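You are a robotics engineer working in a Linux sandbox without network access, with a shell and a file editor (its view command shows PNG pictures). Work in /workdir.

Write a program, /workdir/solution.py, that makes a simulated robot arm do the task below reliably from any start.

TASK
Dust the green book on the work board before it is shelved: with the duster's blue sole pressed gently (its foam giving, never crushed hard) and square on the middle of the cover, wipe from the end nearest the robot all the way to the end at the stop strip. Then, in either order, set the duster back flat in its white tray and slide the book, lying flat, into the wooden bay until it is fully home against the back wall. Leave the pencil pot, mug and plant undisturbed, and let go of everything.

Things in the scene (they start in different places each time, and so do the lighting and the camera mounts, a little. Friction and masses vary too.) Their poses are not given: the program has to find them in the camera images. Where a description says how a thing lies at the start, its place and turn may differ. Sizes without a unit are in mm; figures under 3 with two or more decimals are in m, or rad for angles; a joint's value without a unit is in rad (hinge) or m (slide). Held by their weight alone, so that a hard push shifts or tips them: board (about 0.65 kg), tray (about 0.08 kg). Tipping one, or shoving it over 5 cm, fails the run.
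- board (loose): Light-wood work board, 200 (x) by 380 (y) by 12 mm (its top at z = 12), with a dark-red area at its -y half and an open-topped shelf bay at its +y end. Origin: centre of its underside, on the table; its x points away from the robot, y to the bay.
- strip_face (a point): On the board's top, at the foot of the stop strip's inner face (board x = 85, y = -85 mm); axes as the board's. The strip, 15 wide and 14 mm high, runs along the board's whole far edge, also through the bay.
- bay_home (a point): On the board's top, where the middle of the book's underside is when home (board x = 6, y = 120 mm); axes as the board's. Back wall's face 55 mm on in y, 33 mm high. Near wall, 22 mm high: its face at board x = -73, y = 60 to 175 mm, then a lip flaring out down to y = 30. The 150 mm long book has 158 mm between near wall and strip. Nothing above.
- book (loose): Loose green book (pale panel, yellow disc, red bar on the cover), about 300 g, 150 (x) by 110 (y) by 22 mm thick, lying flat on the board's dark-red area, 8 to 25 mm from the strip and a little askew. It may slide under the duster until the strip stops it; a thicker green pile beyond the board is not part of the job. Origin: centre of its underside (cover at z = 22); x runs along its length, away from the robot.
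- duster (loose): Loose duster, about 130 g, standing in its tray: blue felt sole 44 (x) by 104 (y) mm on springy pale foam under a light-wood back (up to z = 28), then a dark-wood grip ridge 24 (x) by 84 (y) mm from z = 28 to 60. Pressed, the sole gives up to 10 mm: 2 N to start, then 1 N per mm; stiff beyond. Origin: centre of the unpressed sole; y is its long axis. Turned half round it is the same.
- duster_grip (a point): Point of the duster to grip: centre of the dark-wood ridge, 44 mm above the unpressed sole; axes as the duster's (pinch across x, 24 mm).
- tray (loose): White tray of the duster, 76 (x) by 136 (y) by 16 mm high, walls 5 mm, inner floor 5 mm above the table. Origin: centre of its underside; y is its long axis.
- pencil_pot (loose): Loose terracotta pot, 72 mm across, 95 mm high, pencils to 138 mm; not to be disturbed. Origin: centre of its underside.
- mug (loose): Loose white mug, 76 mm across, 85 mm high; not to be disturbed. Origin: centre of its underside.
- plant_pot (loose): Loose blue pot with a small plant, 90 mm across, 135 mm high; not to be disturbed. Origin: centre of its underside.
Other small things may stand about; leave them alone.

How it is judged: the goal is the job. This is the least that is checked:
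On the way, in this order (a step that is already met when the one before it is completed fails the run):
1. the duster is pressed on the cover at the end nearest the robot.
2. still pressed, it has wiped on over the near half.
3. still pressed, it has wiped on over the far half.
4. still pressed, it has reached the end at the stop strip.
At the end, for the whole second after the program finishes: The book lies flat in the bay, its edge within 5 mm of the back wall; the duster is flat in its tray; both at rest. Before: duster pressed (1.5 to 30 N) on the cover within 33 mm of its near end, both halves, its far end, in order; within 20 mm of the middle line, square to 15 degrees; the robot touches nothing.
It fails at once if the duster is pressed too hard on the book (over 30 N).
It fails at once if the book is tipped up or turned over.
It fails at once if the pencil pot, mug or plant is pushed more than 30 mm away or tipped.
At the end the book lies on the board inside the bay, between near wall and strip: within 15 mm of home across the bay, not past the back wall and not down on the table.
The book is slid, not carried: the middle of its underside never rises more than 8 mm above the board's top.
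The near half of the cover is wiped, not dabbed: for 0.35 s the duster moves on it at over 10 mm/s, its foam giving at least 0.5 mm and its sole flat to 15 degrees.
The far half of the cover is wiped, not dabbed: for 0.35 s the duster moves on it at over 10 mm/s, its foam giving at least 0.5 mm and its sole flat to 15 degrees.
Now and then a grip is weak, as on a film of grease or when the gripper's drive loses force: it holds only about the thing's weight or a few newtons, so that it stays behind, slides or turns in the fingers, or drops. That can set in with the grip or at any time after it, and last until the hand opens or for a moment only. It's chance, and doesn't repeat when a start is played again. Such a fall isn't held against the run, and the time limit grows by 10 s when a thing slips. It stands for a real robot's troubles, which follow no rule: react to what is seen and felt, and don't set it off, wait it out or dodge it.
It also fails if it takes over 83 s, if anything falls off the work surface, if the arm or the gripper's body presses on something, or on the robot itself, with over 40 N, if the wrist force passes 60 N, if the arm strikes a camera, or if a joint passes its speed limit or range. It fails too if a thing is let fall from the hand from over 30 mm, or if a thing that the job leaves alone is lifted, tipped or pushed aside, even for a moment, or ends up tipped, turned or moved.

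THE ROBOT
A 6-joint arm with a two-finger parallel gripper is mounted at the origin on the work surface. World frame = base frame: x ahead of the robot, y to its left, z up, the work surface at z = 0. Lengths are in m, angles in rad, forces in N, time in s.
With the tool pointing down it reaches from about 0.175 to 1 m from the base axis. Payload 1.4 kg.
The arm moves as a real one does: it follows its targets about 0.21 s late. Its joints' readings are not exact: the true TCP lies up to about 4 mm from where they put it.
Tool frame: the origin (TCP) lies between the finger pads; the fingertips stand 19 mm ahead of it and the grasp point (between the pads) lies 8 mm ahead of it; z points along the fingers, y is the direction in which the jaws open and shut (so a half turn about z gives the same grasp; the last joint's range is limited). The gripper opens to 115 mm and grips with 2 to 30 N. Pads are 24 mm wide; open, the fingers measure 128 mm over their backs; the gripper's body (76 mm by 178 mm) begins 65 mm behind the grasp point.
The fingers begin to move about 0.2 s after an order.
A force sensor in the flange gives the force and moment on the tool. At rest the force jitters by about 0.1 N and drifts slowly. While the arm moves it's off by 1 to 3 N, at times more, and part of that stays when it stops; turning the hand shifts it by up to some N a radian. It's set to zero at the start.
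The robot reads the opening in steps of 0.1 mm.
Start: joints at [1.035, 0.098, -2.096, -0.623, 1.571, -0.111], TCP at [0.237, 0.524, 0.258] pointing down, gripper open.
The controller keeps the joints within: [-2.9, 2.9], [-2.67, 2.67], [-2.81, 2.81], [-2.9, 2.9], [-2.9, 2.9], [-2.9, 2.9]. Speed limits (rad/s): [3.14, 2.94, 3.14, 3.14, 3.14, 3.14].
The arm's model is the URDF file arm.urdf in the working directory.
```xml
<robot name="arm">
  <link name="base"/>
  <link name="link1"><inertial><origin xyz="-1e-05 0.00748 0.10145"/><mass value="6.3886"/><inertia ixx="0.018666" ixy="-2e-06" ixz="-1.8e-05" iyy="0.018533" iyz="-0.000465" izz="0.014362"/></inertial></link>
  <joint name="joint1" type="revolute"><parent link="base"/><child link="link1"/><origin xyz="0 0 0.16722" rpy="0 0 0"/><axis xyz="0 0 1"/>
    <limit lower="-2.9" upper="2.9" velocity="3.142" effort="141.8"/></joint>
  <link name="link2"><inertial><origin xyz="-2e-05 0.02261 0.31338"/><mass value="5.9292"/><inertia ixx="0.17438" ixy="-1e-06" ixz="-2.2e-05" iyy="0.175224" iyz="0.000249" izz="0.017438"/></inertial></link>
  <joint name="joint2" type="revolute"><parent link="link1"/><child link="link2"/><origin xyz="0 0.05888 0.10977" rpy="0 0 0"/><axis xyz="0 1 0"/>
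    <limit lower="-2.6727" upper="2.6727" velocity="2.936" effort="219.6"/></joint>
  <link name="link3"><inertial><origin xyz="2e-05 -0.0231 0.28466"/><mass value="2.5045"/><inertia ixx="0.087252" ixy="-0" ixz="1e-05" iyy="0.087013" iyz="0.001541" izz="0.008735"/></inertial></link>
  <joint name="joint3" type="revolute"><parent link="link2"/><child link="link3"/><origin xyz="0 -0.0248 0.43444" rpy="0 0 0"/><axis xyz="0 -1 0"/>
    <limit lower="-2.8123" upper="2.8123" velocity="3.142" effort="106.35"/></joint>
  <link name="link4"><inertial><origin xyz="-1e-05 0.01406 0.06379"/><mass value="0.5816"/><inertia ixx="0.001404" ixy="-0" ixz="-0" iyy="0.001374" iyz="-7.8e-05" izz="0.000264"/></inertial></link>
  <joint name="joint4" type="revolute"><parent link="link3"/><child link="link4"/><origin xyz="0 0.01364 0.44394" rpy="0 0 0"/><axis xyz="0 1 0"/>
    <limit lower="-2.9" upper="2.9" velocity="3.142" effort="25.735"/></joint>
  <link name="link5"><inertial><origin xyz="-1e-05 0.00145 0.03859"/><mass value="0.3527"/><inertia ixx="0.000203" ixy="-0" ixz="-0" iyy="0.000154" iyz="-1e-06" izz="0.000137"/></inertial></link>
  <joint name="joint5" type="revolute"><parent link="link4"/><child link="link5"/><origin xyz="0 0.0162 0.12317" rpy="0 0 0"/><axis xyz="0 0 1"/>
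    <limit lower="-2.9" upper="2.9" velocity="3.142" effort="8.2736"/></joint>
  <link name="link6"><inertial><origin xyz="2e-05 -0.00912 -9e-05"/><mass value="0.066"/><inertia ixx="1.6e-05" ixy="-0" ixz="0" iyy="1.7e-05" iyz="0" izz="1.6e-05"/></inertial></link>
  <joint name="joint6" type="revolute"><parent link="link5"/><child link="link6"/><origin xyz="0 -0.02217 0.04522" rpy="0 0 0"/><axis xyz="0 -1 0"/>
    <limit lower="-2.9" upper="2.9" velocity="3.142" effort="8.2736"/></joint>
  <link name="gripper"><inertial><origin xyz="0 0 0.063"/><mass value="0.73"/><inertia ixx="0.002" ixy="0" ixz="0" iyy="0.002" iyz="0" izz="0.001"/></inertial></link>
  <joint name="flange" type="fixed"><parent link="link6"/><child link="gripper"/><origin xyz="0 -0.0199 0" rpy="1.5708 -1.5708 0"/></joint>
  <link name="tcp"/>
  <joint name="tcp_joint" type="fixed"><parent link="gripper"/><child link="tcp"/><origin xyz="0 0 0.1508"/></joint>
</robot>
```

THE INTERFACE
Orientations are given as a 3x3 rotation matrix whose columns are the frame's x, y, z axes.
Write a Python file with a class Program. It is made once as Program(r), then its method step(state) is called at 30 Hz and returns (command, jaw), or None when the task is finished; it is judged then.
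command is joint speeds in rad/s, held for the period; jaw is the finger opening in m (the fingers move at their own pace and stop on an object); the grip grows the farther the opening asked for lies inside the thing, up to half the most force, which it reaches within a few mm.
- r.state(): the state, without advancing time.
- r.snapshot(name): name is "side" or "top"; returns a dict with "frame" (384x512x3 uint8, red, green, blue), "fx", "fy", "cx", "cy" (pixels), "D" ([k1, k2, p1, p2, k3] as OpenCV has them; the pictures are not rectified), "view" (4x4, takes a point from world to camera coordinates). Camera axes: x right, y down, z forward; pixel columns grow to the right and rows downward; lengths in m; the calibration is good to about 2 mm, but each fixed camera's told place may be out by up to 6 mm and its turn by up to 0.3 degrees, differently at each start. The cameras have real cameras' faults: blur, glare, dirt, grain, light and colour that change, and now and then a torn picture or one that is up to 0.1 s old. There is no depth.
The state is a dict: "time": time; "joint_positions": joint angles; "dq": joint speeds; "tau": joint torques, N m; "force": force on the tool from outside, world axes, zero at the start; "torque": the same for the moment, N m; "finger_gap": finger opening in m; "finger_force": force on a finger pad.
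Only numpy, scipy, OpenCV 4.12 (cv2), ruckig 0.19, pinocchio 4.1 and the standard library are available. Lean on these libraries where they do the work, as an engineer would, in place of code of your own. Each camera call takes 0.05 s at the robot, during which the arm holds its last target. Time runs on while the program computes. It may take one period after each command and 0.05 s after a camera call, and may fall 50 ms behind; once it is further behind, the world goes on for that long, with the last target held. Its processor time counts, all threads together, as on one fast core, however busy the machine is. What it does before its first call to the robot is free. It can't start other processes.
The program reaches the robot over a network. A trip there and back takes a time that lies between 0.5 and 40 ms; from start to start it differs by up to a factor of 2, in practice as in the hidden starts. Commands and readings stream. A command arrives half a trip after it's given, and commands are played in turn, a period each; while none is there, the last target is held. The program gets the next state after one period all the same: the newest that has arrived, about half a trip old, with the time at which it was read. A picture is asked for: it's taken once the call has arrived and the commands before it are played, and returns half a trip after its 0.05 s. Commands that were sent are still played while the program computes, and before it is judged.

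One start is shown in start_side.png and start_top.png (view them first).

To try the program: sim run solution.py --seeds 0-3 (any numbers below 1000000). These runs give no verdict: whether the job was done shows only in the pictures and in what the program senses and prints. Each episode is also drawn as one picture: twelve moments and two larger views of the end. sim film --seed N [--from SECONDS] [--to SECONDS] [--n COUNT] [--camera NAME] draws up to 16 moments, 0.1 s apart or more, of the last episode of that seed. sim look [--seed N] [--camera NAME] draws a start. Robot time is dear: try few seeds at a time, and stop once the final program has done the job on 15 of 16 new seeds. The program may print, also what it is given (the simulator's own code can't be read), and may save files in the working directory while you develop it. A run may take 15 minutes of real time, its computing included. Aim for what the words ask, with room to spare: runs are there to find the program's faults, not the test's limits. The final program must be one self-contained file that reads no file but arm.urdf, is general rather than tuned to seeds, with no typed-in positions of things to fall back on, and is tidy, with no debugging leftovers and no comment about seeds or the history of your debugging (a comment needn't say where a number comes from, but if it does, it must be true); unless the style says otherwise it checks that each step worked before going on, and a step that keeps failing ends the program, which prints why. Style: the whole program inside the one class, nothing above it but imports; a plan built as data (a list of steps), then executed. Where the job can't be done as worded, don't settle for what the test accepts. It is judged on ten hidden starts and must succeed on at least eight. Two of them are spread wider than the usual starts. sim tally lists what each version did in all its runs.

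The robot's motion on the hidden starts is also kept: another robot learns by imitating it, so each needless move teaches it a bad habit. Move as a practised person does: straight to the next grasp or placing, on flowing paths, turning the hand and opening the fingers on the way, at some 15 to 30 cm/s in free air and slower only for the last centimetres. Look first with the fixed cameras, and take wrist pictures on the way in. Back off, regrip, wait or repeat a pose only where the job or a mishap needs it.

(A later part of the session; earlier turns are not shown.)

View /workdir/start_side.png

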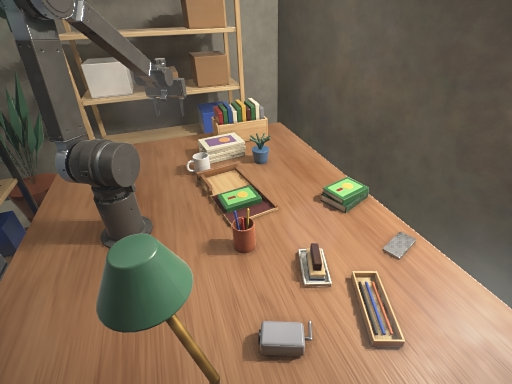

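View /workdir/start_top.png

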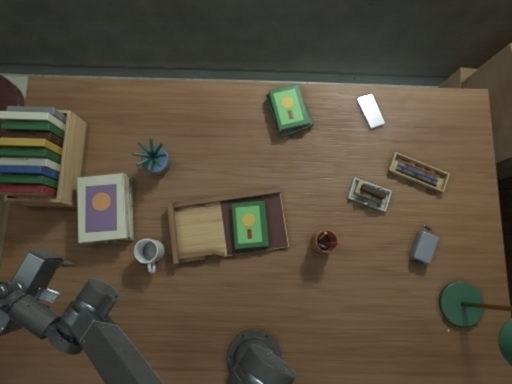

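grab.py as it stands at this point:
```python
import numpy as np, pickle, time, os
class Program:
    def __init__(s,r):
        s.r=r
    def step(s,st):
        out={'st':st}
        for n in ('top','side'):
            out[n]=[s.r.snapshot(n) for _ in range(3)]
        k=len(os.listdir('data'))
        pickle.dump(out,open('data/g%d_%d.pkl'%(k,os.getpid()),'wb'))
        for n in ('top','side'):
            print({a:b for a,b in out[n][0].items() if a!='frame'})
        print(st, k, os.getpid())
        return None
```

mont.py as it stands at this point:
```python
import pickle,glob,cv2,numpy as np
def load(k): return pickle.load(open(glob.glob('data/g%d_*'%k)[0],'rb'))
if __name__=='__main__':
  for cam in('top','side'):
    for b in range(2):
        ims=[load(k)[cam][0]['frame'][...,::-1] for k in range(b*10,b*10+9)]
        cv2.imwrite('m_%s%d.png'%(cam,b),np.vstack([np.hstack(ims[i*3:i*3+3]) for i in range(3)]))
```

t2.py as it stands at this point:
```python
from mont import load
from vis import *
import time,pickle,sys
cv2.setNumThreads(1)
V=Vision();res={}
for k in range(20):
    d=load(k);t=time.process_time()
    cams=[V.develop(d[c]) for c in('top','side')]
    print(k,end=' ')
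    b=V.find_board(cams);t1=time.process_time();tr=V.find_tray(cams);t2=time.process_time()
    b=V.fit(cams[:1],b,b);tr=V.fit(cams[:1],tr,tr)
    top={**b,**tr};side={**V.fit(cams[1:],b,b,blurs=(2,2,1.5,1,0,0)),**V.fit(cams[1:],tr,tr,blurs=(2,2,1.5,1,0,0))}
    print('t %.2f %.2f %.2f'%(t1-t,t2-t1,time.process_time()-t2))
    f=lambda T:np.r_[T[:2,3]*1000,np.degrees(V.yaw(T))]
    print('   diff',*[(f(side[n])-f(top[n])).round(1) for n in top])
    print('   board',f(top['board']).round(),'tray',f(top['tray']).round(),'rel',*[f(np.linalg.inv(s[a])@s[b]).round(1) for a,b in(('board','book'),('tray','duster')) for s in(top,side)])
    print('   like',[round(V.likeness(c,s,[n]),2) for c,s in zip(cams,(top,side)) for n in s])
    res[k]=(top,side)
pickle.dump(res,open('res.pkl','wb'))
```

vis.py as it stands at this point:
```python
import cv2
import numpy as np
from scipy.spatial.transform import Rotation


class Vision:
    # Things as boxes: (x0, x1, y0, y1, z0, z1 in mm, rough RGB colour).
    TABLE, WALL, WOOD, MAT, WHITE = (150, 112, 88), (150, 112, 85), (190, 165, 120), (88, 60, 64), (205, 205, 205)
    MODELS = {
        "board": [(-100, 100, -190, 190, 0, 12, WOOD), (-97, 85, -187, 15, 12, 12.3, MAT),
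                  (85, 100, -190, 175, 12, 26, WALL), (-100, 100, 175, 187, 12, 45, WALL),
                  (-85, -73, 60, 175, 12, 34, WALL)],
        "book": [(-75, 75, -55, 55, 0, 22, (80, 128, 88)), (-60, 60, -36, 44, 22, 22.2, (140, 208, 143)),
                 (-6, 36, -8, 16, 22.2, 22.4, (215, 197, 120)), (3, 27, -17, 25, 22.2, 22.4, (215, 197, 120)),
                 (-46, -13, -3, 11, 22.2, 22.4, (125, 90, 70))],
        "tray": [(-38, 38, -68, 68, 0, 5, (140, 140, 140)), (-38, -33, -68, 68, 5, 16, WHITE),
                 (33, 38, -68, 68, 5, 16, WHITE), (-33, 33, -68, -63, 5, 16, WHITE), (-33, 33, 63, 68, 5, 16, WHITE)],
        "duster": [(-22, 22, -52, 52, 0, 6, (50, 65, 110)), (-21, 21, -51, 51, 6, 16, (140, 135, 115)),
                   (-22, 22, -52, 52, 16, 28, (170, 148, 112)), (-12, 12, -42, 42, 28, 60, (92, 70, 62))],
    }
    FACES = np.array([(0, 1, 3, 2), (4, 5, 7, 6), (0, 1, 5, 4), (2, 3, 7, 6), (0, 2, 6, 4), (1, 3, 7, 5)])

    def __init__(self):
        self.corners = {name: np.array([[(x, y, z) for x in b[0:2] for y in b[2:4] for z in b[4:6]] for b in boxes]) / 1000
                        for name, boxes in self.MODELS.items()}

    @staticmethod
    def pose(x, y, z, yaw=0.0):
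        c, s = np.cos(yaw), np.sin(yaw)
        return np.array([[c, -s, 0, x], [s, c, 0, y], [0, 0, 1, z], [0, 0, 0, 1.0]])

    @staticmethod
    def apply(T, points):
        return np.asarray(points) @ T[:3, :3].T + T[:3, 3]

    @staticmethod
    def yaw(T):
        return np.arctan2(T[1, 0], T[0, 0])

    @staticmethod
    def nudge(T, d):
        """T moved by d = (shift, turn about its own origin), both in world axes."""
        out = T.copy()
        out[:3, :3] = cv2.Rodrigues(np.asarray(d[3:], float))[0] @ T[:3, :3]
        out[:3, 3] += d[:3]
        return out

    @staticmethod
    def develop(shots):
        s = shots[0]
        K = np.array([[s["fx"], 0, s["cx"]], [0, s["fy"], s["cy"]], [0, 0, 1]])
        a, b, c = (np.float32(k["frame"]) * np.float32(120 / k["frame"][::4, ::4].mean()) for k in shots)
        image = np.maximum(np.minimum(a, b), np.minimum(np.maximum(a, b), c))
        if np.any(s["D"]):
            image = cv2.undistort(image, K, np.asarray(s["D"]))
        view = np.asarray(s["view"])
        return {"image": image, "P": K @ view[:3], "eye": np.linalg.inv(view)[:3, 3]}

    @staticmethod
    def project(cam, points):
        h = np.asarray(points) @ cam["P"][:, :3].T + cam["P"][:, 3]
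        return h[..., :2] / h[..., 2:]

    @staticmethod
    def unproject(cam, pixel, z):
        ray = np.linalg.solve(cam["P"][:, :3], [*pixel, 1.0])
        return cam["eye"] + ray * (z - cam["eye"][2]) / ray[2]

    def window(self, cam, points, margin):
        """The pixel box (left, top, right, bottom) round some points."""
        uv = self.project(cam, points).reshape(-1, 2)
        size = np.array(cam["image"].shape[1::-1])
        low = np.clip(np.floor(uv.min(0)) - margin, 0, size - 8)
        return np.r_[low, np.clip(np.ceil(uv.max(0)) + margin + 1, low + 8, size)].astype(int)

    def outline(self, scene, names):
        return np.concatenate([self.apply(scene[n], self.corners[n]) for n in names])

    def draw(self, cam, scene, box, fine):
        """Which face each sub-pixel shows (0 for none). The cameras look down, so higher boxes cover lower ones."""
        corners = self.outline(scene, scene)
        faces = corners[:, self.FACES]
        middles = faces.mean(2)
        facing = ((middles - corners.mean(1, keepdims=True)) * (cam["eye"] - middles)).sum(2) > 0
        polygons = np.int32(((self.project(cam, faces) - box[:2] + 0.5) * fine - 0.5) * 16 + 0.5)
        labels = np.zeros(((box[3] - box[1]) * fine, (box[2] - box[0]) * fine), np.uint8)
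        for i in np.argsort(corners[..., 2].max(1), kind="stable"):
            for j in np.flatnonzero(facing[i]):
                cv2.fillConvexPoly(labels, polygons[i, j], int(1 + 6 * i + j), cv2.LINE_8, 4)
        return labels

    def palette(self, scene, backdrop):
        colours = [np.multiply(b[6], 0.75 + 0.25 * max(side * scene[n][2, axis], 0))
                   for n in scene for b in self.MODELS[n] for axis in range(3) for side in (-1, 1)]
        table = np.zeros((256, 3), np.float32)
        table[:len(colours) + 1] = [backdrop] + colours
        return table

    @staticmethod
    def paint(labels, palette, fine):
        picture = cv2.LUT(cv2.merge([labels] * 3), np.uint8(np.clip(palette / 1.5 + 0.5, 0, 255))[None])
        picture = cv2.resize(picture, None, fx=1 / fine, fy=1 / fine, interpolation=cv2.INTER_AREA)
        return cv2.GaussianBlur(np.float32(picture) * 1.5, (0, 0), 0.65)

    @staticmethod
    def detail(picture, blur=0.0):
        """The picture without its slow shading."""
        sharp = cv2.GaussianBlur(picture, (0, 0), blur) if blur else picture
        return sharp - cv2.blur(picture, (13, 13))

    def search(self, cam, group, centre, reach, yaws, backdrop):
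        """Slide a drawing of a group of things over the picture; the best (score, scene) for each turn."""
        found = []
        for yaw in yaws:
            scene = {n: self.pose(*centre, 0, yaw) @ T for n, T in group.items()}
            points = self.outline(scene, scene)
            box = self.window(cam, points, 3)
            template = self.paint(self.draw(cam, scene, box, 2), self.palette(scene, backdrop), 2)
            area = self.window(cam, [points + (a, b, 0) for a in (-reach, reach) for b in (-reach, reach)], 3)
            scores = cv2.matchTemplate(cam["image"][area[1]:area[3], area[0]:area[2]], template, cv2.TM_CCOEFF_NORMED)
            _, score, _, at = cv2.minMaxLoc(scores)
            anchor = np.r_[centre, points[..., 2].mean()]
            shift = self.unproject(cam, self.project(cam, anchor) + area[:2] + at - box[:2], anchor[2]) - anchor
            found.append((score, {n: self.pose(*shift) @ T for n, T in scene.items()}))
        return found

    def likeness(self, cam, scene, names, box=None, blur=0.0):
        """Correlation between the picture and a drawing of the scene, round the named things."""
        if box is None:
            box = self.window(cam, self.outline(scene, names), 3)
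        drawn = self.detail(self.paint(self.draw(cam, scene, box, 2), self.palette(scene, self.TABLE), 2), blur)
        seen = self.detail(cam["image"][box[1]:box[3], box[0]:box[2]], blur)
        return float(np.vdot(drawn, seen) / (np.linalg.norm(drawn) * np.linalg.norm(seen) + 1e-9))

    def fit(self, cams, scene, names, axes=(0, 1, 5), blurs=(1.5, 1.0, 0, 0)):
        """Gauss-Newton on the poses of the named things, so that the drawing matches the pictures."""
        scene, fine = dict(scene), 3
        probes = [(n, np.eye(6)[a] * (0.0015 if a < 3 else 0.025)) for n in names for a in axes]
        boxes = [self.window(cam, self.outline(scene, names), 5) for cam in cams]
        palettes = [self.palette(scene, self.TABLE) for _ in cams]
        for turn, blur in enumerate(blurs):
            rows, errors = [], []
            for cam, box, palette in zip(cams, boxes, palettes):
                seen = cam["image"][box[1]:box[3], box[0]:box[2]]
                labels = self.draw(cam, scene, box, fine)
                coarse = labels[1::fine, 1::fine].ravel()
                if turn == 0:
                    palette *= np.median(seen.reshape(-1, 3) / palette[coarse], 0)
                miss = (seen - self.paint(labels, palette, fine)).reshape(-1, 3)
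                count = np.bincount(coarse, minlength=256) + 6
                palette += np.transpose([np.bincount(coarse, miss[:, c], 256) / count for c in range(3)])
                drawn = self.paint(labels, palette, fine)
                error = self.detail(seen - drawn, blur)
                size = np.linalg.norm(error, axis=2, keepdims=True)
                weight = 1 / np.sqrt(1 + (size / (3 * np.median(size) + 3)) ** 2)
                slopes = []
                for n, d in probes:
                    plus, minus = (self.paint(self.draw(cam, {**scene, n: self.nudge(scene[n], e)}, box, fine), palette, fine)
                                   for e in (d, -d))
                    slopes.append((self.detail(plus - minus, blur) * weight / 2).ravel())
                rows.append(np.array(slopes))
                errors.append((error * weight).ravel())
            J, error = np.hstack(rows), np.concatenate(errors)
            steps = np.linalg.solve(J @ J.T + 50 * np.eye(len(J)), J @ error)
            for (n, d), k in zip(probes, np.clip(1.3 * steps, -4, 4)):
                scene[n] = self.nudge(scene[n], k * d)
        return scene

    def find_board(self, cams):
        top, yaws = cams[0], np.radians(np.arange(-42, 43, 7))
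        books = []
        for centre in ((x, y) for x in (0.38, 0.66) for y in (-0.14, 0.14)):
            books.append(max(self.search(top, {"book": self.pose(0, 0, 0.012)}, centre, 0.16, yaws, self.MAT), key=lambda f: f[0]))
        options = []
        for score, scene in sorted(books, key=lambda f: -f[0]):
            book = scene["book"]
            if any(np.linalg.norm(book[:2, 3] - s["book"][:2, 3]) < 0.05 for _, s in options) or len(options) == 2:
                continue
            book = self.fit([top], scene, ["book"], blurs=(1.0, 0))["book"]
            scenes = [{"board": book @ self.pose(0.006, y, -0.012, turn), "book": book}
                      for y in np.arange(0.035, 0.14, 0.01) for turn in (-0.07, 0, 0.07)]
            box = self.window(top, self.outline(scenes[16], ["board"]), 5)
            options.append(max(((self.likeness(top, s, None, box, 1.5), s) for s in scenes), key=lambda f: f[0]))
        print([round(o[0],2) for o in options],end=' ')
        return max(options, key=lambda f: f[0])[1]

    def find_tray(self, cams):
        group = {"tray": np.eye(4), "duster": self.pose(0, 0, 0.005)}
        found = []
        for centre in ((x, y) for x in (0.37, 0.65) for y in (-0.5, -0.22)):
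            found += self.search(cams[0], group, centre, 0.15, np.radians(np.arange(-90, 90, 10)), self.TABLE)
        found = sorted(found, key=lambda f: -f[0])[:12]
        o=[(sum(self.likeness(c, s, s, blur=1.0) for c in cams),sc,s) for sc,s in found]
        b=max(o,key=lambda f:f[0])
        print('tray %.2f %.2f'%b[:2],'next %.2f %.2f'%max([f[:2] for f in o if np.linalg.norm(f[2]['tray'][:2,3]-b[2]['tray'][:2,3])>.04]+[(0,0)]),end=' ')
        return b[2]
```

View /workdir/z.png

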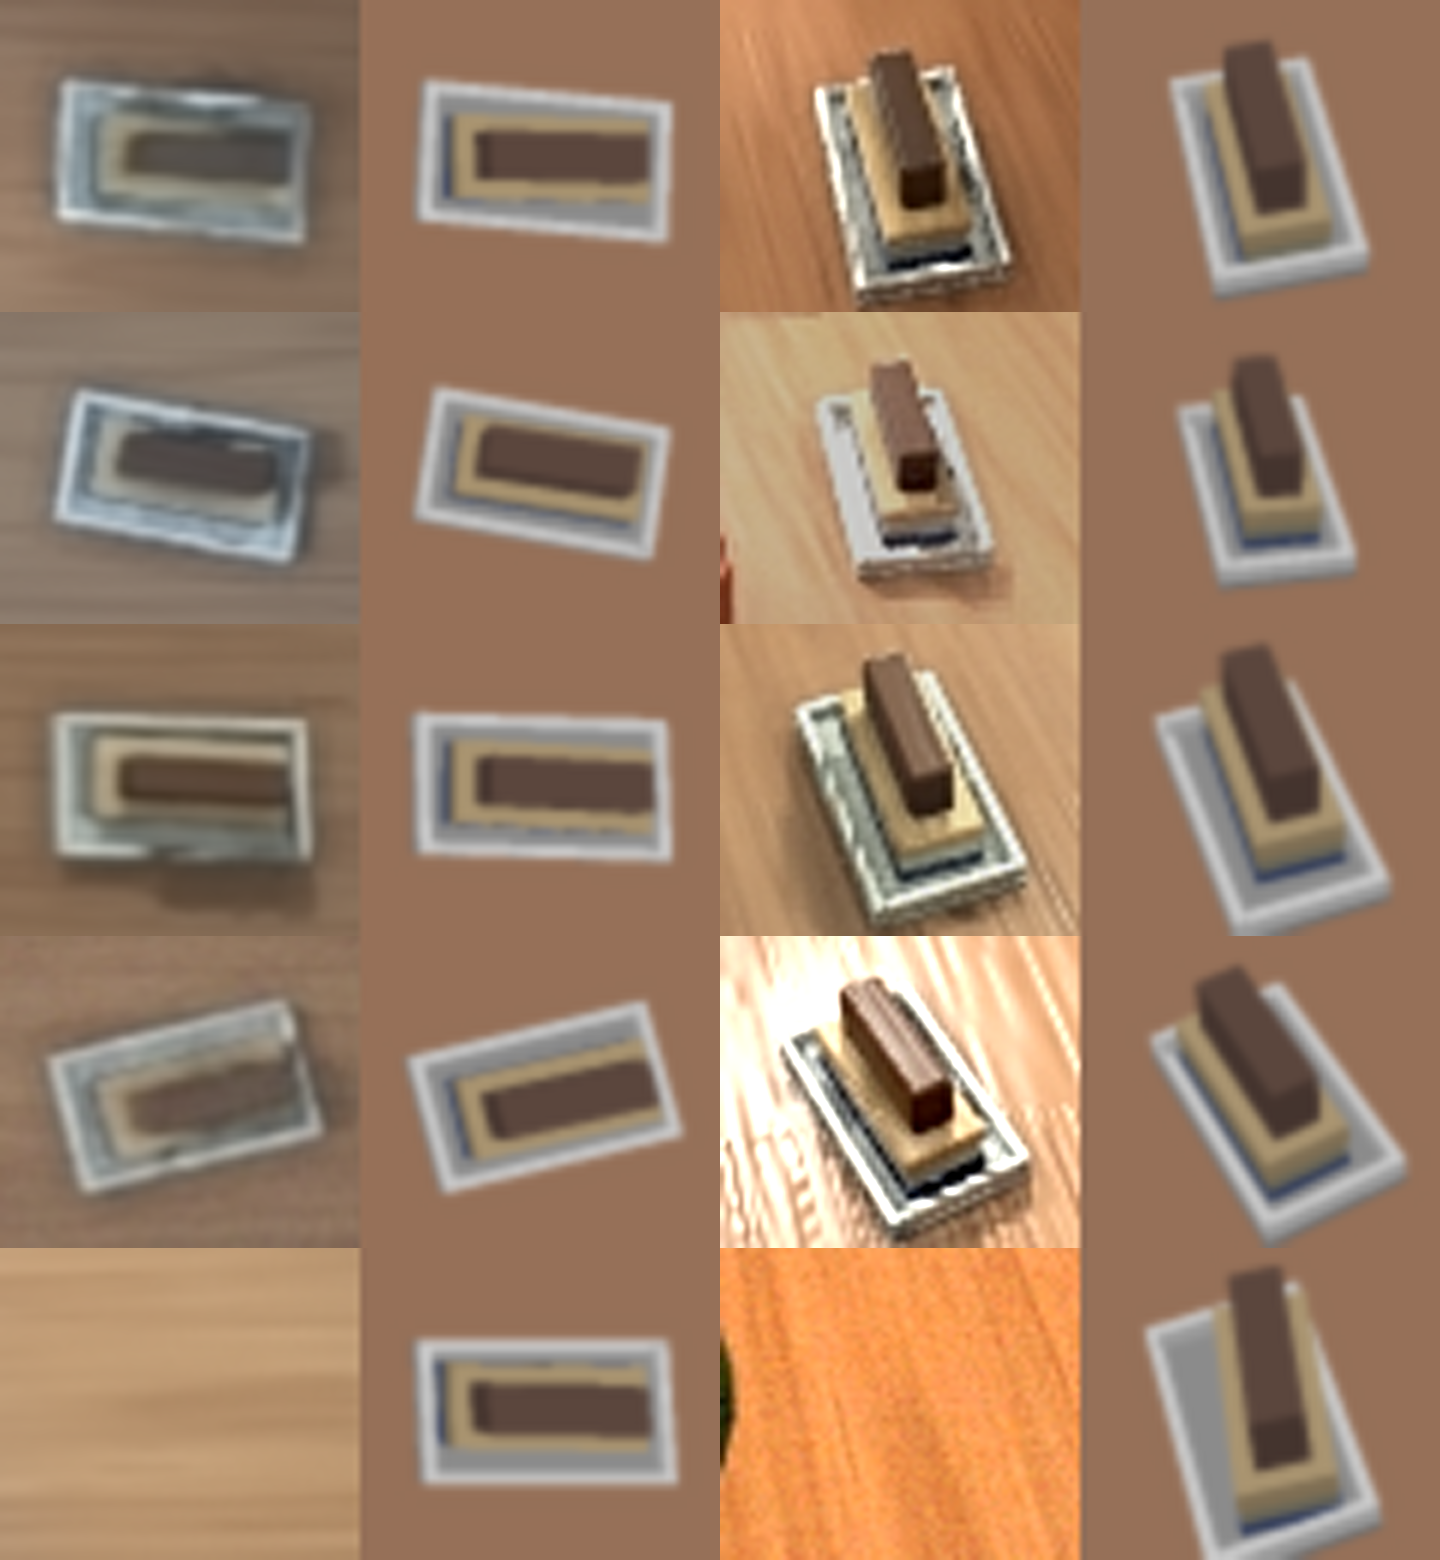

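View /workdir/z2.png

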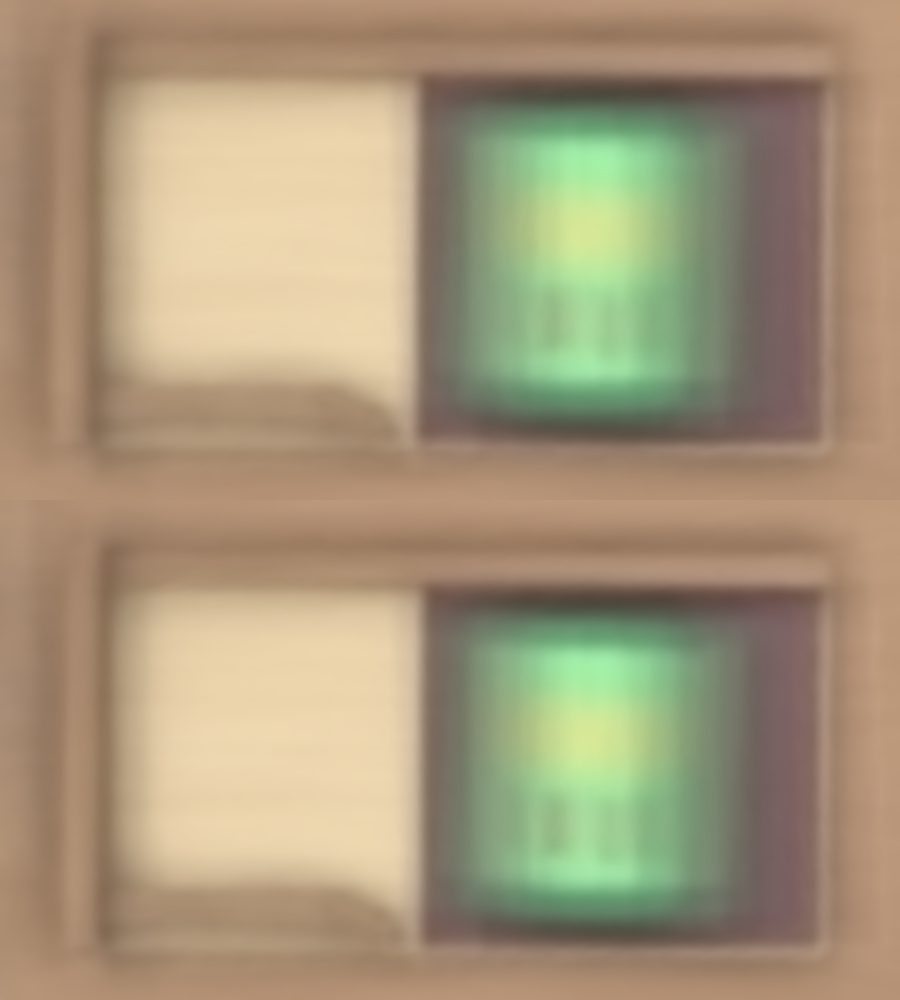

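```bash
cd /workdir; sim run grab.py --seeds 20-49 | grep -cE "^seed"; ls data | wc -l; python3 - <<'E'
import re
s=open('vis.py').read()
a=s.index('    # Things as'); b=s.index('    @staticmethod\n    def pose')
s=s[:a]+'''    TABLE, WALL, WOOD, MAT, WHITE = (150, 112, 88), (150, 112, 85), (190, 165, 120), (88, 60, 64), (205, 205, 205)
    FACES = np.array([(0, 1, 3, 2), (4, 5, 7, 6), (0, 1, 5, 4), (2, 3, 7, 6), (0, 2, 6, 4), (1, 3, 7, 5)])

    def __init__(self):
        self.corners, self.colours = self.models()

    def models(self):
        """Each thing as a heap of boxes: their corners (given in mm) and their rough colours."""
        def box(x0, x1, y0, y1, z0, z1, colour):
            return [(np.array([(x, y, z) for x in (x0, x1) for y in (y0, y1) for z in (z0, z1)], float), colour)]

        def disc(x, y, r, z0, z1, colour):
            bar = box(-0.95 * r, 0.95 * r, -0.39 * r, 0.39 * r, z0, z1, colour)[0][0]
            return [(self.apply(self.pose(x, y, 0, k * np.pi / 4), bar), colour) for k in range(4)]

        things = {
            "board": box(-100, 100, -190, 190, 0, 12, self.WOOD) + box(-97, 85, -187, 15, 12, 12.3, self.MAT)
            + box(85, 100, -190, 175, 12, 26, self.WALL) + box(-100, 100, 175, 190, 12, 45, self.WALL)
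            + box(-87, -73, 45, 175, 12, 34, self.WALL),
            "book": box(-75, 75, -55, 55, 0, 22, (75, 125, 82)) + box(-60, 60, -36, 44, 22, 22.2, (140, 208, 143))
            + disc(15, 4, 22, 22.2, 22.4, (215, 197, 120)) + box(-46, -13, -3, 11, 22.2, 22.4, (125, 90, 70)),
            "tray": box(-38, 38, -68, 68, 0, 5, (150, 150, 150))
            + box(-38, -33, -68, 68, 5, 16, self.WHITE) + box(33, 38, -68, 68, 5, 16, self.WHITE)
            + box(-33, 33, -68, -63, 5, 16, self.WHITE) + box(-33, 33, 63, 68, 5, 16, self.WHITE),
            "duster": box(-22, 22, -52, 52, 0, 8, (45, 55, 90)) + box(-21, 21, -51, 51, 8, 18, (160, 155, 140))
            + box(-22, 22, -52, 52, 18, 28, (175, 150, 112)) + box(-11, 11, -41, 41, 28, 59, (92, 68, 58)),
            "pot": disc(0, 0, 36, 0, 95, (160, 85, 65)) + disc(0, 0, 30, 95, 95.3, (75, 42, 38)),
        }
        return ({name: np.array([b[0] for b in boxes]) / 1000 for name, boxes in things.items()},
                {name: np.array([b[1] for b in boxes], float) for name, boxes in things.items()})

'''+s[b:]
s=s.replace('''        colours = [np.multiply(b[6], 0.75 + 0.25 * max(side * scene[n][2, axis], 0))
                   for n in scene for b in self.MODELS[n] for axis in range(3) for side in (-1, 1)]''','''        colours = [colour * (0.7 + 0.3 * max(side * scene[n][2, axis], 0))
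                   for n in scene for colour in self.colours[n] for axis in range(3) for side in (-1, 1)]''')
s=s.replace('''            scores = cv2.matchTemplate(cam["image"][area[1]:area[3], area[0]:area[2]], template, cv2.TM_CCOEFF_NORMED)
            _, score, _, at = cv2.minMaxLoc(scores)
''','''            seen = cam["image"][area[1]:area[3], area[0]:area[2]]
            template -= template.mean((0, 1))
            products = cv2.matchTemplate(seen, template, cv2.TM_CCORR)
            size, origin = template.shape[1::-1], (0, 0)
            spread = cv2.blur(seen * seen, size, anchor=origin) - cv2.blur(seen, size, anchor=origin) ** 2
            energy = spread[:products.shape[0], :products.shape[1]].sum(2) * np.prod(size)
            _, score, _, at = cv2.minMaxLoc(2 * products / (energy + np.vdot(template, template)))
''')
a=s.index('    def likeness'); b=s.index('    def fit')
s=s[:a]+'''    def likeness(self, cam, scene, names, box=None, blur=0.0):
        """How well the named things explain what the rest of the scene leaves unexplained; 1 is perfect."""
        if box is None:
            box = self.window(cam, self.outline(scene, names), 4)
        rest = {n: T for n, T in scene.items() if n not in names}
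        without = self.picture(cam, rest, box) if rest else 0
        drawn = self.detail(self.picture(cam, scene, box) - without, blur)
        seen = self.detail(cam["image"][box[1]:box[3], box[0]:box[2]] - without, blur)
        return float(2 * np.vdot(drawn, seen) / (np.vdot(drawn, drawn) + np.vdot(seen, seen)))

    def picture(self, cam, scene, box, backdrop=TABLE):
        return self.paint(self.draw(cam, scene, box, 2), self.palette(scene, backdrop), 2)

'''+s[b:]
s=s.replace("self.paint(self.draw(cam, scene, box, 2), self.palette(scene, backdrop), 2)\n            area","self.picture(cam, scene, box, backdrop)\n            area")
s=s.replace('''            options.append(max(((self.likeness(top, s, None, box, 1.5), s) for s in scenes), key=lambda f: f[0]))''','''            best = max(scenes, key=lambda s: self.likeness(top, s, s, box, 1.5))
            options.append((sum(self.likeness(cam, best, ["board"], blur=2.0) for cam in cams), best))''')
s=s.replace('''    @staticmethod
    def develop(shots):''','''    def develop(self, shots):''').replace('''        return {"image": image, "P": K @ view[:3], "eye": np.linalg.inv(view)[:3, 3]}''','''        cam = {"P": K @ view[:3], "eye": np.linalg.inv(view)[:3, 3]}
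        u, v = np.int32(self.project(cam, [(x, y, 0) for x in np.linspace(0.3, 0.7, 12) for y in np.linspace(-0.45, 0.25, 20)])).T
        table = np.median(image[v, u], 0)
        return {**cam, "image": image * np.float32(np.sqrt(self.TABLE / table * np.sum(self.TABLE) / table.sum()))}''')
s+='''
    def find_pot(self, cams):
        found = []
        for centre in ((x, y) for x in np.arange(0.27, 0.8, 0.12) for y in np.arange(-0.57, -0.05, 0.12)):
            found += self.search(cams[0], {"pot": np.eye(4)}, centre, 0.065, [0], self.TABLE)
        found = sorted(found, key=lambda f: -f[0])[:8]
        o=[(sum(self.likeness(c, s, s, blur=1.0) for c in cams),sc,s) for sc,s in found]
        b=max(o,key=lambda f:f[0])
        print('pot %.2f %.2f'%b[:2],'next %.2f %.2f'%max([f[:2] for f in o if np.linalg.norm(f[2]['pot'][:2,3]-b[2]['pot'][:2,3])>.04]+[(0,0)]),end=' ')
        return b[2]
'''
open('vis.py','w').write(s)
E
cat > t2.py <<'E'
from mont import load
from vis import *
import time,pickle,sys
cv2.setNumThreads(1)
V=Vision();res={};D=[];ims=[]
for k in range(50):
    d=load(k);t=time.process_time()
    cams=[V.develop(d[c]) for c in('top','side')]
    print(k,end=' ')
    b=V.find_board(cams);t1=time.process_time();tr=V.find_tray(cams);pot=V.find_pot(cams);t2=time.process_time()
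    b=V.fit(cams[:1],b,b);tr=V.fit(cams[:1],tr,tr)
    top={**b,**tr};side={**V.fit(cams[1:],b,b,blurs=(2,2,1.5,1,0,0)),**V.fit(cams[1:],tr,tr,blurs=(2,2,1.5,1,0,0))}
    f=lambda T:np.r_[T[:2,3]*1000,np.degrees(V.yaw(T))]
    D.append([(f(side[n])-f(top[n])).round(1) for n in top])
    print('pot/tray',f(np.linalg.inv(top['tray'])@pot['pot'])[:2].round(),'pot/book',f(np.linalg.inv(top['book'])@pot['pot'])[:2].round(),*D[-1])
    res[k]=(top,side,pot)
    im=np.uint8(np.clip(cams[0]['image'][...,::-1],0,255)).copy()
    for n,T in {**top,**pot}.items():
        cv2.polylines(im,[cv2.convexHull(np.int32(V.project(cams[0],V.outline({n:T},[n]).reshape(-1,3))+.5))],True,(255,0,255))
    ims.append(im[110:280,140:440])
D=np.array(D);print(np.median(D,0),D.std(0))
cv2.imwrite('z.png',np.vstack([np.hstack(ims[i*5:i*5+5]) for i in range(10)]))
pickle.dump(res,open('res.pkl','wb'))
E
OMP_NUM_THREADS=1 python3 t2.py
```

View /workdir/z.png

```text
30
50
0 [0.29, 0.7] tray 1.36 0.63 next 0.63 0.32 pot 0.64 0.50 next 0.36 0.34 pot/tray [-284.  -20.] pot/book [ -41. -308.] [-0.9 -8.5 -1.9] [-4.7 -7.2 -0.1] [-4.  -4.9 -0.1] [-2.1 -4.5  0.2]
1 [1.07, 0.23] tray 1.14 0.65 next 0.78 0.35 pot 0.48 0.59 next 0.32 0.34 pot/tray [241.  64.] pot/book [  -8. -363.] [  3.8 -12.8   1. ] [  3.1 -13.3   0.1] [ 2.1 -6.1 -0.1] [  0.4 -13.7  -2.5]
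2 [0.48, 0.33] tray 1.39 0.73 next 0.29 0.35 pot 0.39 0.57 next 0.30 0.39 pot/tray [-225. -142.] pot/book [  30. -247.] [ 3.3  2.3 -0.7] [ 4.2  3.1 -0.4] [ 1.3 -5.  -0.5] [ 3.6  6.6 -1.4]
3 [0.97, 0.14] tray 1.57 0.76 next 0.23 0.31 pot 0.96 0.56 next 0.23 0.36 pot/tray [-152. -116.] pot/book [  -2. -400.] [-2.3  5.3  0.8] [-2.4  4.8  1.1] [-2.  -4.3  0.1] [ 1.3  3.9 -0.8]
4 [0.93, 0.17] tray 0.86 0.38 next 0.82 0.51 pot 0.93 0.64 next 0.47 0.49 pot/tray [ 218. -134.] pot/book [  47. -366.] [ 5.2 -2.9 -0.6] [ 2.3 -0.6 -0.4] [  5.6 -21.6   1. ] [-0.3 -1.5  2. ]
5 [1.1, 0.26] tray 1.19 0.42 next 0.46 0.35 pot 0.74 0.71 next 0.39 0.66 pot/tray [157. -89.] pot/book [ 184. -256.] [-2.6 -5.6  0.9] [-0.3 -7.6 -0. ] [ 2.9 -0.8  0.2] [ 0.6 -7.2 -0.4]
6 [1.11, 0.16] tray 1.08 0.62 next 0.81 0.35 pot 0.38 0.67 next 0.38 0.57 pot/tray [-132.  -15.] pot/book [  66. -452.] [-4.8  9.3  1.2] [2.6 7.9 0. ] [ 2.4  1.  -0.6] [1.8 6.7 0.5]
7 [1.03] tray 0.94 0.59 next 0.43 0.30 pot 0.88 0.66 next 0.31 0.38 pot/tray [105. -72.] pot/book [ 163. -335.] [-11.1   0.4   0.2] [-12.4  -4.7  -0.5] [-6.1 -9.6 -0.2] [-7.8 -3.2 -1.6]
8 [0.88, 0.29] tray 1.29 0.55 next 0.00 0.00 pot 0.91 0.69 next 0.27 0.55 pot/tray [-114. -138.] pot/book [ -74. -499.] [-4.2 -9.3  1.8] [-0.3 -6.4  0.1] [-1.1 -2.9 -1. ] [ 1.  -2.   0.4]
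9 [1.04, 0.21] tray 1.38 0.68 next 0.49 0.35 pot 1.25 0.75 next 0.45 0.38 pot/tray [218.  27.] pot/book [ 129. -450.] [ 2.2 10.7  0.6] [-3.4  4.5  0.2] [-4.8 -3.1 -0.3] [-0.2  6.1 -0.9]
10 [0.91, 0.18] tray 1.19 0.50 next 0.62 0.33 pot 0.86 0.64 next 0.30 0.38 pot/tray [132. -77.] pot/book [  81. -292.] [ 7.   8.7 -1.1] [4.8 8.8 0. ] [-0.6 -2.2  0.9] [ 1.8  5.5 -0.2]
11 [0.81, 0.22] tray 0.64 0.36 next 0.04 0.26 pot 0.71 0.50 next 0.29 0.54 pot/tray [209. 116.] pot/book [ 236. -380.] [16.6  7.9 -3.4] [6.8 6.6 0.3] [7.8 1.7 0.5] [10.1  4.9  1.6]
12 [1.28] tray 1.35 0.48 next 0.79 0.36 pot 0.91 0.75 next 0.37 0.47 pot/tray [130. -64.] pot/book [ 106. -361.] [-3.6 -1.6  0.1] [-3.4 -2.2  0.5] [-1.6  2.5  0.2] [-1.7 -0.5 -0.8]
13 [0.96, 0.32] tray 1.01 0.71 next 0.34 0.32 pot 0.95 0.60 next 0.27 0.43 pot/tray [263. -33.] pot/book [  39. -240.] [-6.1 -8.  -0.6] [-6.9 -7.  -0.2] [ 2.8 -7.5 -0.7] [-3.7 -7.4  1.8]
14 [1.08, 0.47] tray 1.27 0.51 next 0.73 0.41 pot 0.94 0.72 next 0.39 0.42 pot/tray [116. -11.] pot/book [  -8. -325.] [ -3.6 -11.3  -0.4] [ -3.2 -10.5   0.1] [ 1.5 -0.4  0.6] [-3.2 -4.9  0.1]
15 [1.18] tray 1.59 0.69 next 0.89 0.37 pot 1.21 0.74 next 0.31 0.52 pot/tray [149. -39.] pot/book [ 114. -224.] [-1.4 -5.3 -0.6] [-0.9 -4.5 -0.1] [-0.8 -1.5 -0.5] [-0.7  0.6  0.9]
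16 [0.98] tray 1.20 0.74 next 0.00 0.00 pot 0.46 0.49 next 0.44 0.40 pot/tray [144.   6.] pot/book [  66. -258.] [10.4  2.4  2.1] [ 6.7 -4.1 -0.7] [ 5.5 -8.3  0.7] [ 5.9 -5.5 -0.9]
17 [1.32] tray 1.32 0.65 next 0.42 0.33 pot 1.10 0.79 next 0.42 0.35 pot/tray [135.  43.] pot/book [  64. -290.] [11.2  0.  -1.8] [6.9 1.1 0.4] [ 6.2 -0.7 -0.3] [ 5.9  1.4 -0.8]
18 [1.33, 0.32] tray 1.20 0.50 next 0.45 0.33 pot 0.75 0.58 next 0.59 0.60 pot/tray [250.  32.] pot/book [ 140. -278.] [-0.5  5.5 -0.6] [0.4 5.6 0.1] [-0.8  2.8  0.1] [-3.5  1.1  0.3]
19 [1.39, 0.17] tray 1.44 0.55 next 0.78 0.37 pot 1.08 0.82 next 0.39 0.43 pot/tray [115.  43.] pot/book [ 141. -245.] [-0.6 -2.9 -0.2] [-1.6 -3.3  1. ] [-1.  -0.2  0.1] [-1.9 -4.1 -0.8]
20 [0.94, 0.13] tray 1.07 0.59 next 0.57 0.32 pot 1.01 0.68 next 0.34 0.45 pot/tray [129. 120.] pot/book [  13. -318.] [-1.4  6.  -2.3] [4.6 5.5 0.3] [-3.4 -5.2  0.5] [ 4.9  2.9 -1.1]
21 [1.03, 0.43] tray 1.19 0.45 next 0.48 0.33 pot 1.31 0.79 next 0.37 0.65 pot/tray [196. -81.] pot/book [ 143. -363.] [-7.7 -2.1  0.5] [-7.1 -1.2  0.4] [-5.2 -0.1 -0. ] [-2.1 -0.1  1. ]
22 [1.12, 0.24] tray 1.50 0.71 next 0.82 0.33 pot 1.00 0.76 next 0.44 0.48 pot/tray [-208.  -11.] pot/book [ -88. -280.] [ 4.6  0.4 -3. ] [-1.7 -4.9  0.1] [-2.9  0.5  0.2] [-3.3  1.2  0.9]
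23 [0.9, 0.33] tray 0.79 0.45 next 0.70 0.35 pot 0.81 0.72 next 0.43 0.40 pot/tray [-131.  -26.] pot/book [  46. -316.] [ -6.  -10.9  -3.2] [-10.9 -13.4  -0.2] [-1.1  2.  -1.7] [-4.5 -6.7 -0.2]
24 [0.93, 0.11] tray 1.29 0.72 next 0.77 0.34 pot 0.54 0.62 next 0.36 0.45 pot/tray [-124.  -29.] pot/book [ -36. -290.] [ 2.1 -3.4  0.1] [  1.1 -12.8  -0. ] [  0.4 -14.2   0.3] [  2.2 -10.2  -1.1]
25 [0.96, 0.56] tray 0.80 0.51 next 0.51 0.33 pot 1.06 0.78 next 0.43 0.45 pot/tray [-258.  -95.] pot/book [  -7. -204.] [ 1.5  6.4 -2.6] [ 6.6  6.5 -0.6] [2.8 3.3 0.4] [7.7 4.2 2.2]
26 [1.12, 0.24] tray 1.06 0.50 next 0.00 0.00 pot 0.58 0.67 next 0.33 0.45 pot/tray [133.  64.] pot/book [  53. -201.] [ 5.7 -4.6 -0.2] [ 6.  -3.1 -0.1] [ 5.4 -3.8  0. ] [ 7.6 -2.1 -0. ]
27 [0.37, 0.09] tray 0.85 0.44 next 0.28 0.35 pot 1.09 0.80 next 0.38 0.50 pot/tray [182.  65.] pot/book [ 155. -395.] [-14.8 -24.7   0.6] [-8.4 -2.1  0.1] [-9.2 -6.8 -0.2] [-7.6 -1.1 -1.7]
28 [1.09, 0.46] tray 1.23 0.62 next 0.38 0.36 pot 0.98 0.61 next 0.40 0.51 pot/tray [154.  89.] pot/book [ 124. -349.] [-4.6  1.5 -3.8] [ 0.6  0.1 -0.7] [ 1.3 -4.  -1.6] [-1.6  0.5 -1.2]
29 [1.01, 0.16] tray 0.82 0.39 next 0.32 0.29 pot 1.00 0.70 next 0.36 0.63 pot/tray [442. -88.] pot/book [ 134. -281.] [-2.9 -9.5 -0.4] [-1.8 -7.7  0.1] [  1.  -16.8  -1.6] [-2.2 -3.  -0.7]
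30 [1.19, 0.23] tray 1.25 0.66 next 0.59 0.34 pot 1.19 0.75 next 0.45 0.66 pot/tray [-110.   90.] pot/book [ -22. -299.] [ 0.  10.3  2.3] [ 5.6  4.8 -0. ] [ 1.  -1.3  0.7] [5.1 3.9 0.3]
31 [1.1, 0.3] tray 0.76 0.56 next 0.20 0.44 pot 0.55 0.54 next 0.34 0.56 pot/tray [126.  10.] pot/book [ 109. -207.] [-14.1  -5.    1. ] [-10.9  -5.1   0. ] [-8.6 -0.7 -0.2] [-9.7 -3.9  0.8]
32 [0.78, 0.16] tray 1.40 0.71 next 0.75 0.37 pot 0.70 0.63 next 0.37 0.44 pot/tray [-210.   13.] pot/book [  54. -275.] [11.9  0.3 -5.1] [ 0.4 -0.4  0.1] [ 3.  -2.7 -0.1] [ 3.1 -1.8 -2.1]
33 [1.08, 0.46] tray 1.30 0.69 next 0.43 0.33 pot 0.90 0.70 next 0.40 0.42 pot/tray [160. -64.] pot/book [ 116. -333.] [-2.2 -8.2 -0.8] [-2.5 -7.9 -0. ] [-1.7 -1.2  0.3] [-2.9 -4.9 -0.7]
34 [1.3, 0.24] tray 0.76 0.34 next 0.37 0.30 pot 1.15 0.75 next 0.31 0.64 pot/tray [209. -57.] pot/book [-113. -388.] [-0.7  6.8 -3.7] [ 6.2  2.2 -0.7] [  2.9 -12.3   0.3] [-3.  -1.   4.4]
35 [0.89, 0.39] tray 1.19 0.59 next 0.82 0.36 pot 0.47 0.70 next 0.28 0.53 pot/tray [-125.   45.] pot/book [ -82. -164.] [ 0.3 -9.3 -2.9] [-5.1 -7.6 -0.6] [-2.8  1.2  0.1] [-4.6 -3.  -2.5]
36 [1.07, 0.26] tray 1.19 0.54 next 0.84 0.38 pot 1.00 0.73 next 0.40 0.54 pot/tray [151. 180.] pot/book [ 130. -218.] [ 0.1  5.9 -1.6] [0.7 7.7 0. ] [-2.2 -0.9  0.1] [-0.3  2.8  0.6]
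37 [1.18, 0.29] tray 1.47 0.65 next 0.73 0.42 pot 0.78 0.62 next 0.29 0.46 pot/tray [-143.   -9.] pot/book [ -76. -423.] [-5.6 -3.6  0.4] [-5.4 -0.6  0.1] [ 1.1  0.9 -0.6] [-1.9 -1.5  1.4]
38 [0.99, 0.19] tray 1.06 0.34 next 0.82 0.42 pot 1.24 0.69 next 0.29 0.58 pot/tray [118.  -7.] pot/book [  56. -300.] [-11.1   5.7   2.1] [-2.3  3.6 -0.6] [1.5 0.4 0.1] [-1.5  2.7 -2.2]
39 [1.12, 0.51] tray 1.06 0.59 next 0.76 0.37 pot 1.16 0.86 next 0.34 0.53 pot/tray [-116.  -41.] pot/book [  29. -365.] [-0.2 -4.2  1.8] [ 6.2 -3.2  0.2] [ 1.8 -1.4 -0.1] [5.  1.1 3.6]
40 [0.97, 0.41] tray 0.48 0.66 next 0.26 0.33 pot 0.43 0.63 next 0.10 0.31 pot/tray [-114.  -53.] pot/book [  19. -249.] [12.8 12.6 -0.2] [14.8 12.6 -0.4] [ 4.4  3.9 -0.4] [13.5  9.   0. ]
41 [1.27, 0.38] tray 1.25 0.54 next 0.42 0.38 pot 1.15 0.63 next 0.56 0.39 pot/tray [209.  32.] pot/book [ -10. -425.] [ 3.9 -0.2 -0.1] [ 3.6 -0.8  0.2] [-3.2 -1.7 -1.2] [ 3.5 -1.8 -0.4]
42 [0.86, 0.42] tray 0.47 0.30 next 0.41 0.28 pot 0.75 0.69 next 0.68 0.62 pot/tray [-256.  264.] pot/book [ -91. -320.] [-0.9 18.1 -1.4] [ 1.7 14.  -0.2] [-1.8  0.1  0.8] [ 3.3 -2.9  0.2]
43 [1.11, 0.37] tray 0.97 0.64 next 0.59 0.35 pot 0.67 0.56 next 0.22 0.48 pot/tray [-207.  -91.] pot/book [-116. -329.] [ 6.  -9.1  0.4] [ 7.6 -7.2 -0.2] [  1.9 -11.9  -0.8] [ 3.9 -6.6  0.7]
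44 [0.94] tray 0.86 0.47 next 0.08 0.34 pot 0.81 0.81 next 0.34 0.44 pot/tray [225. -19.] pot/book [  50. -332.] [-5.5 12.  -0.9] [-7.4 12.   0.2] [-4.9  2.9  0.5] [-4.5  9.2  0. ]
45 [0.77, 0.08] tray 1.12 0.61 next 0.75 0.39 pot 0.73 0.52 next 0.58 0.39 pot/tray [-122.  -49.] pot/book [ -22. -356.] [ 1.9 -3.  -2. ] [-5.7 -4.8  0.2] [ 4.5  5.  -9.4] [-2.1 -3.6 -0.8]
46 [0.98, 0.31] tray 0.95 0.36 next 0.79 0.41 pot 0.47 0.65 next 0.36 0.45 pot/tray [-303.  226.] pot/book [ -81. -167.] [ 3.1 13.2 -0.2] [ 4.3 11.9 -0.2] [ -5.3 -10.5  -0. ] [-3.  -4.5  0.4]
47 [0.84, 0.23] tray 1.09 0.50 next 0.76 0.39 pot 0.96 0.69 next 0.37 0.48 pot/tray [ 102. -135.] pot/book [  84. -255.] [-2.6 -5.4  0.1] [-3.2 -7.2 -1.7] [-6.1 -5.  -1.7] [-2.1 -3.3  0.3]
48 [0.72, 0.1] tray 1.00 0.63 next 0.40 0.29 pot 0.71 0.71 next 0.68 0.50 pot/tray [-234.  -45.] pot/book [ -44. -221.] [ 1.6  7.7 -2. ] [-6.  10.3  0.1] [-8.3  1.4  0.3] [-0.1 11.5 -0.9]
49 [1.11, 0.2] tray 1.11 0.60 next 0.56 0.40 pot 0.78 0.71 next 0.43 0.65 pot/tray [128.  26.] pot/book [  44. -332.] [ 2.4  7.1 -2.3] [6.  3.7 0.2] [ -3.2 -10.2   0.1] [ 6.7  0.1 -0.7]
[[-0.55 -0.1  -0.4 ]
 [ 0.05 -1.    0.  ]
 [-0.7  -1.45  0.  ]
 [-0.3  -1.3  -0.1 ]] [[6.3850964  8.24775097 1.67764597]
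 [5.63963439 7.04053095 0.43783102]
 [3.95238864 5.52126652 1.45202755]
 [4.57513978 5.01408576 1.37348608]]
```

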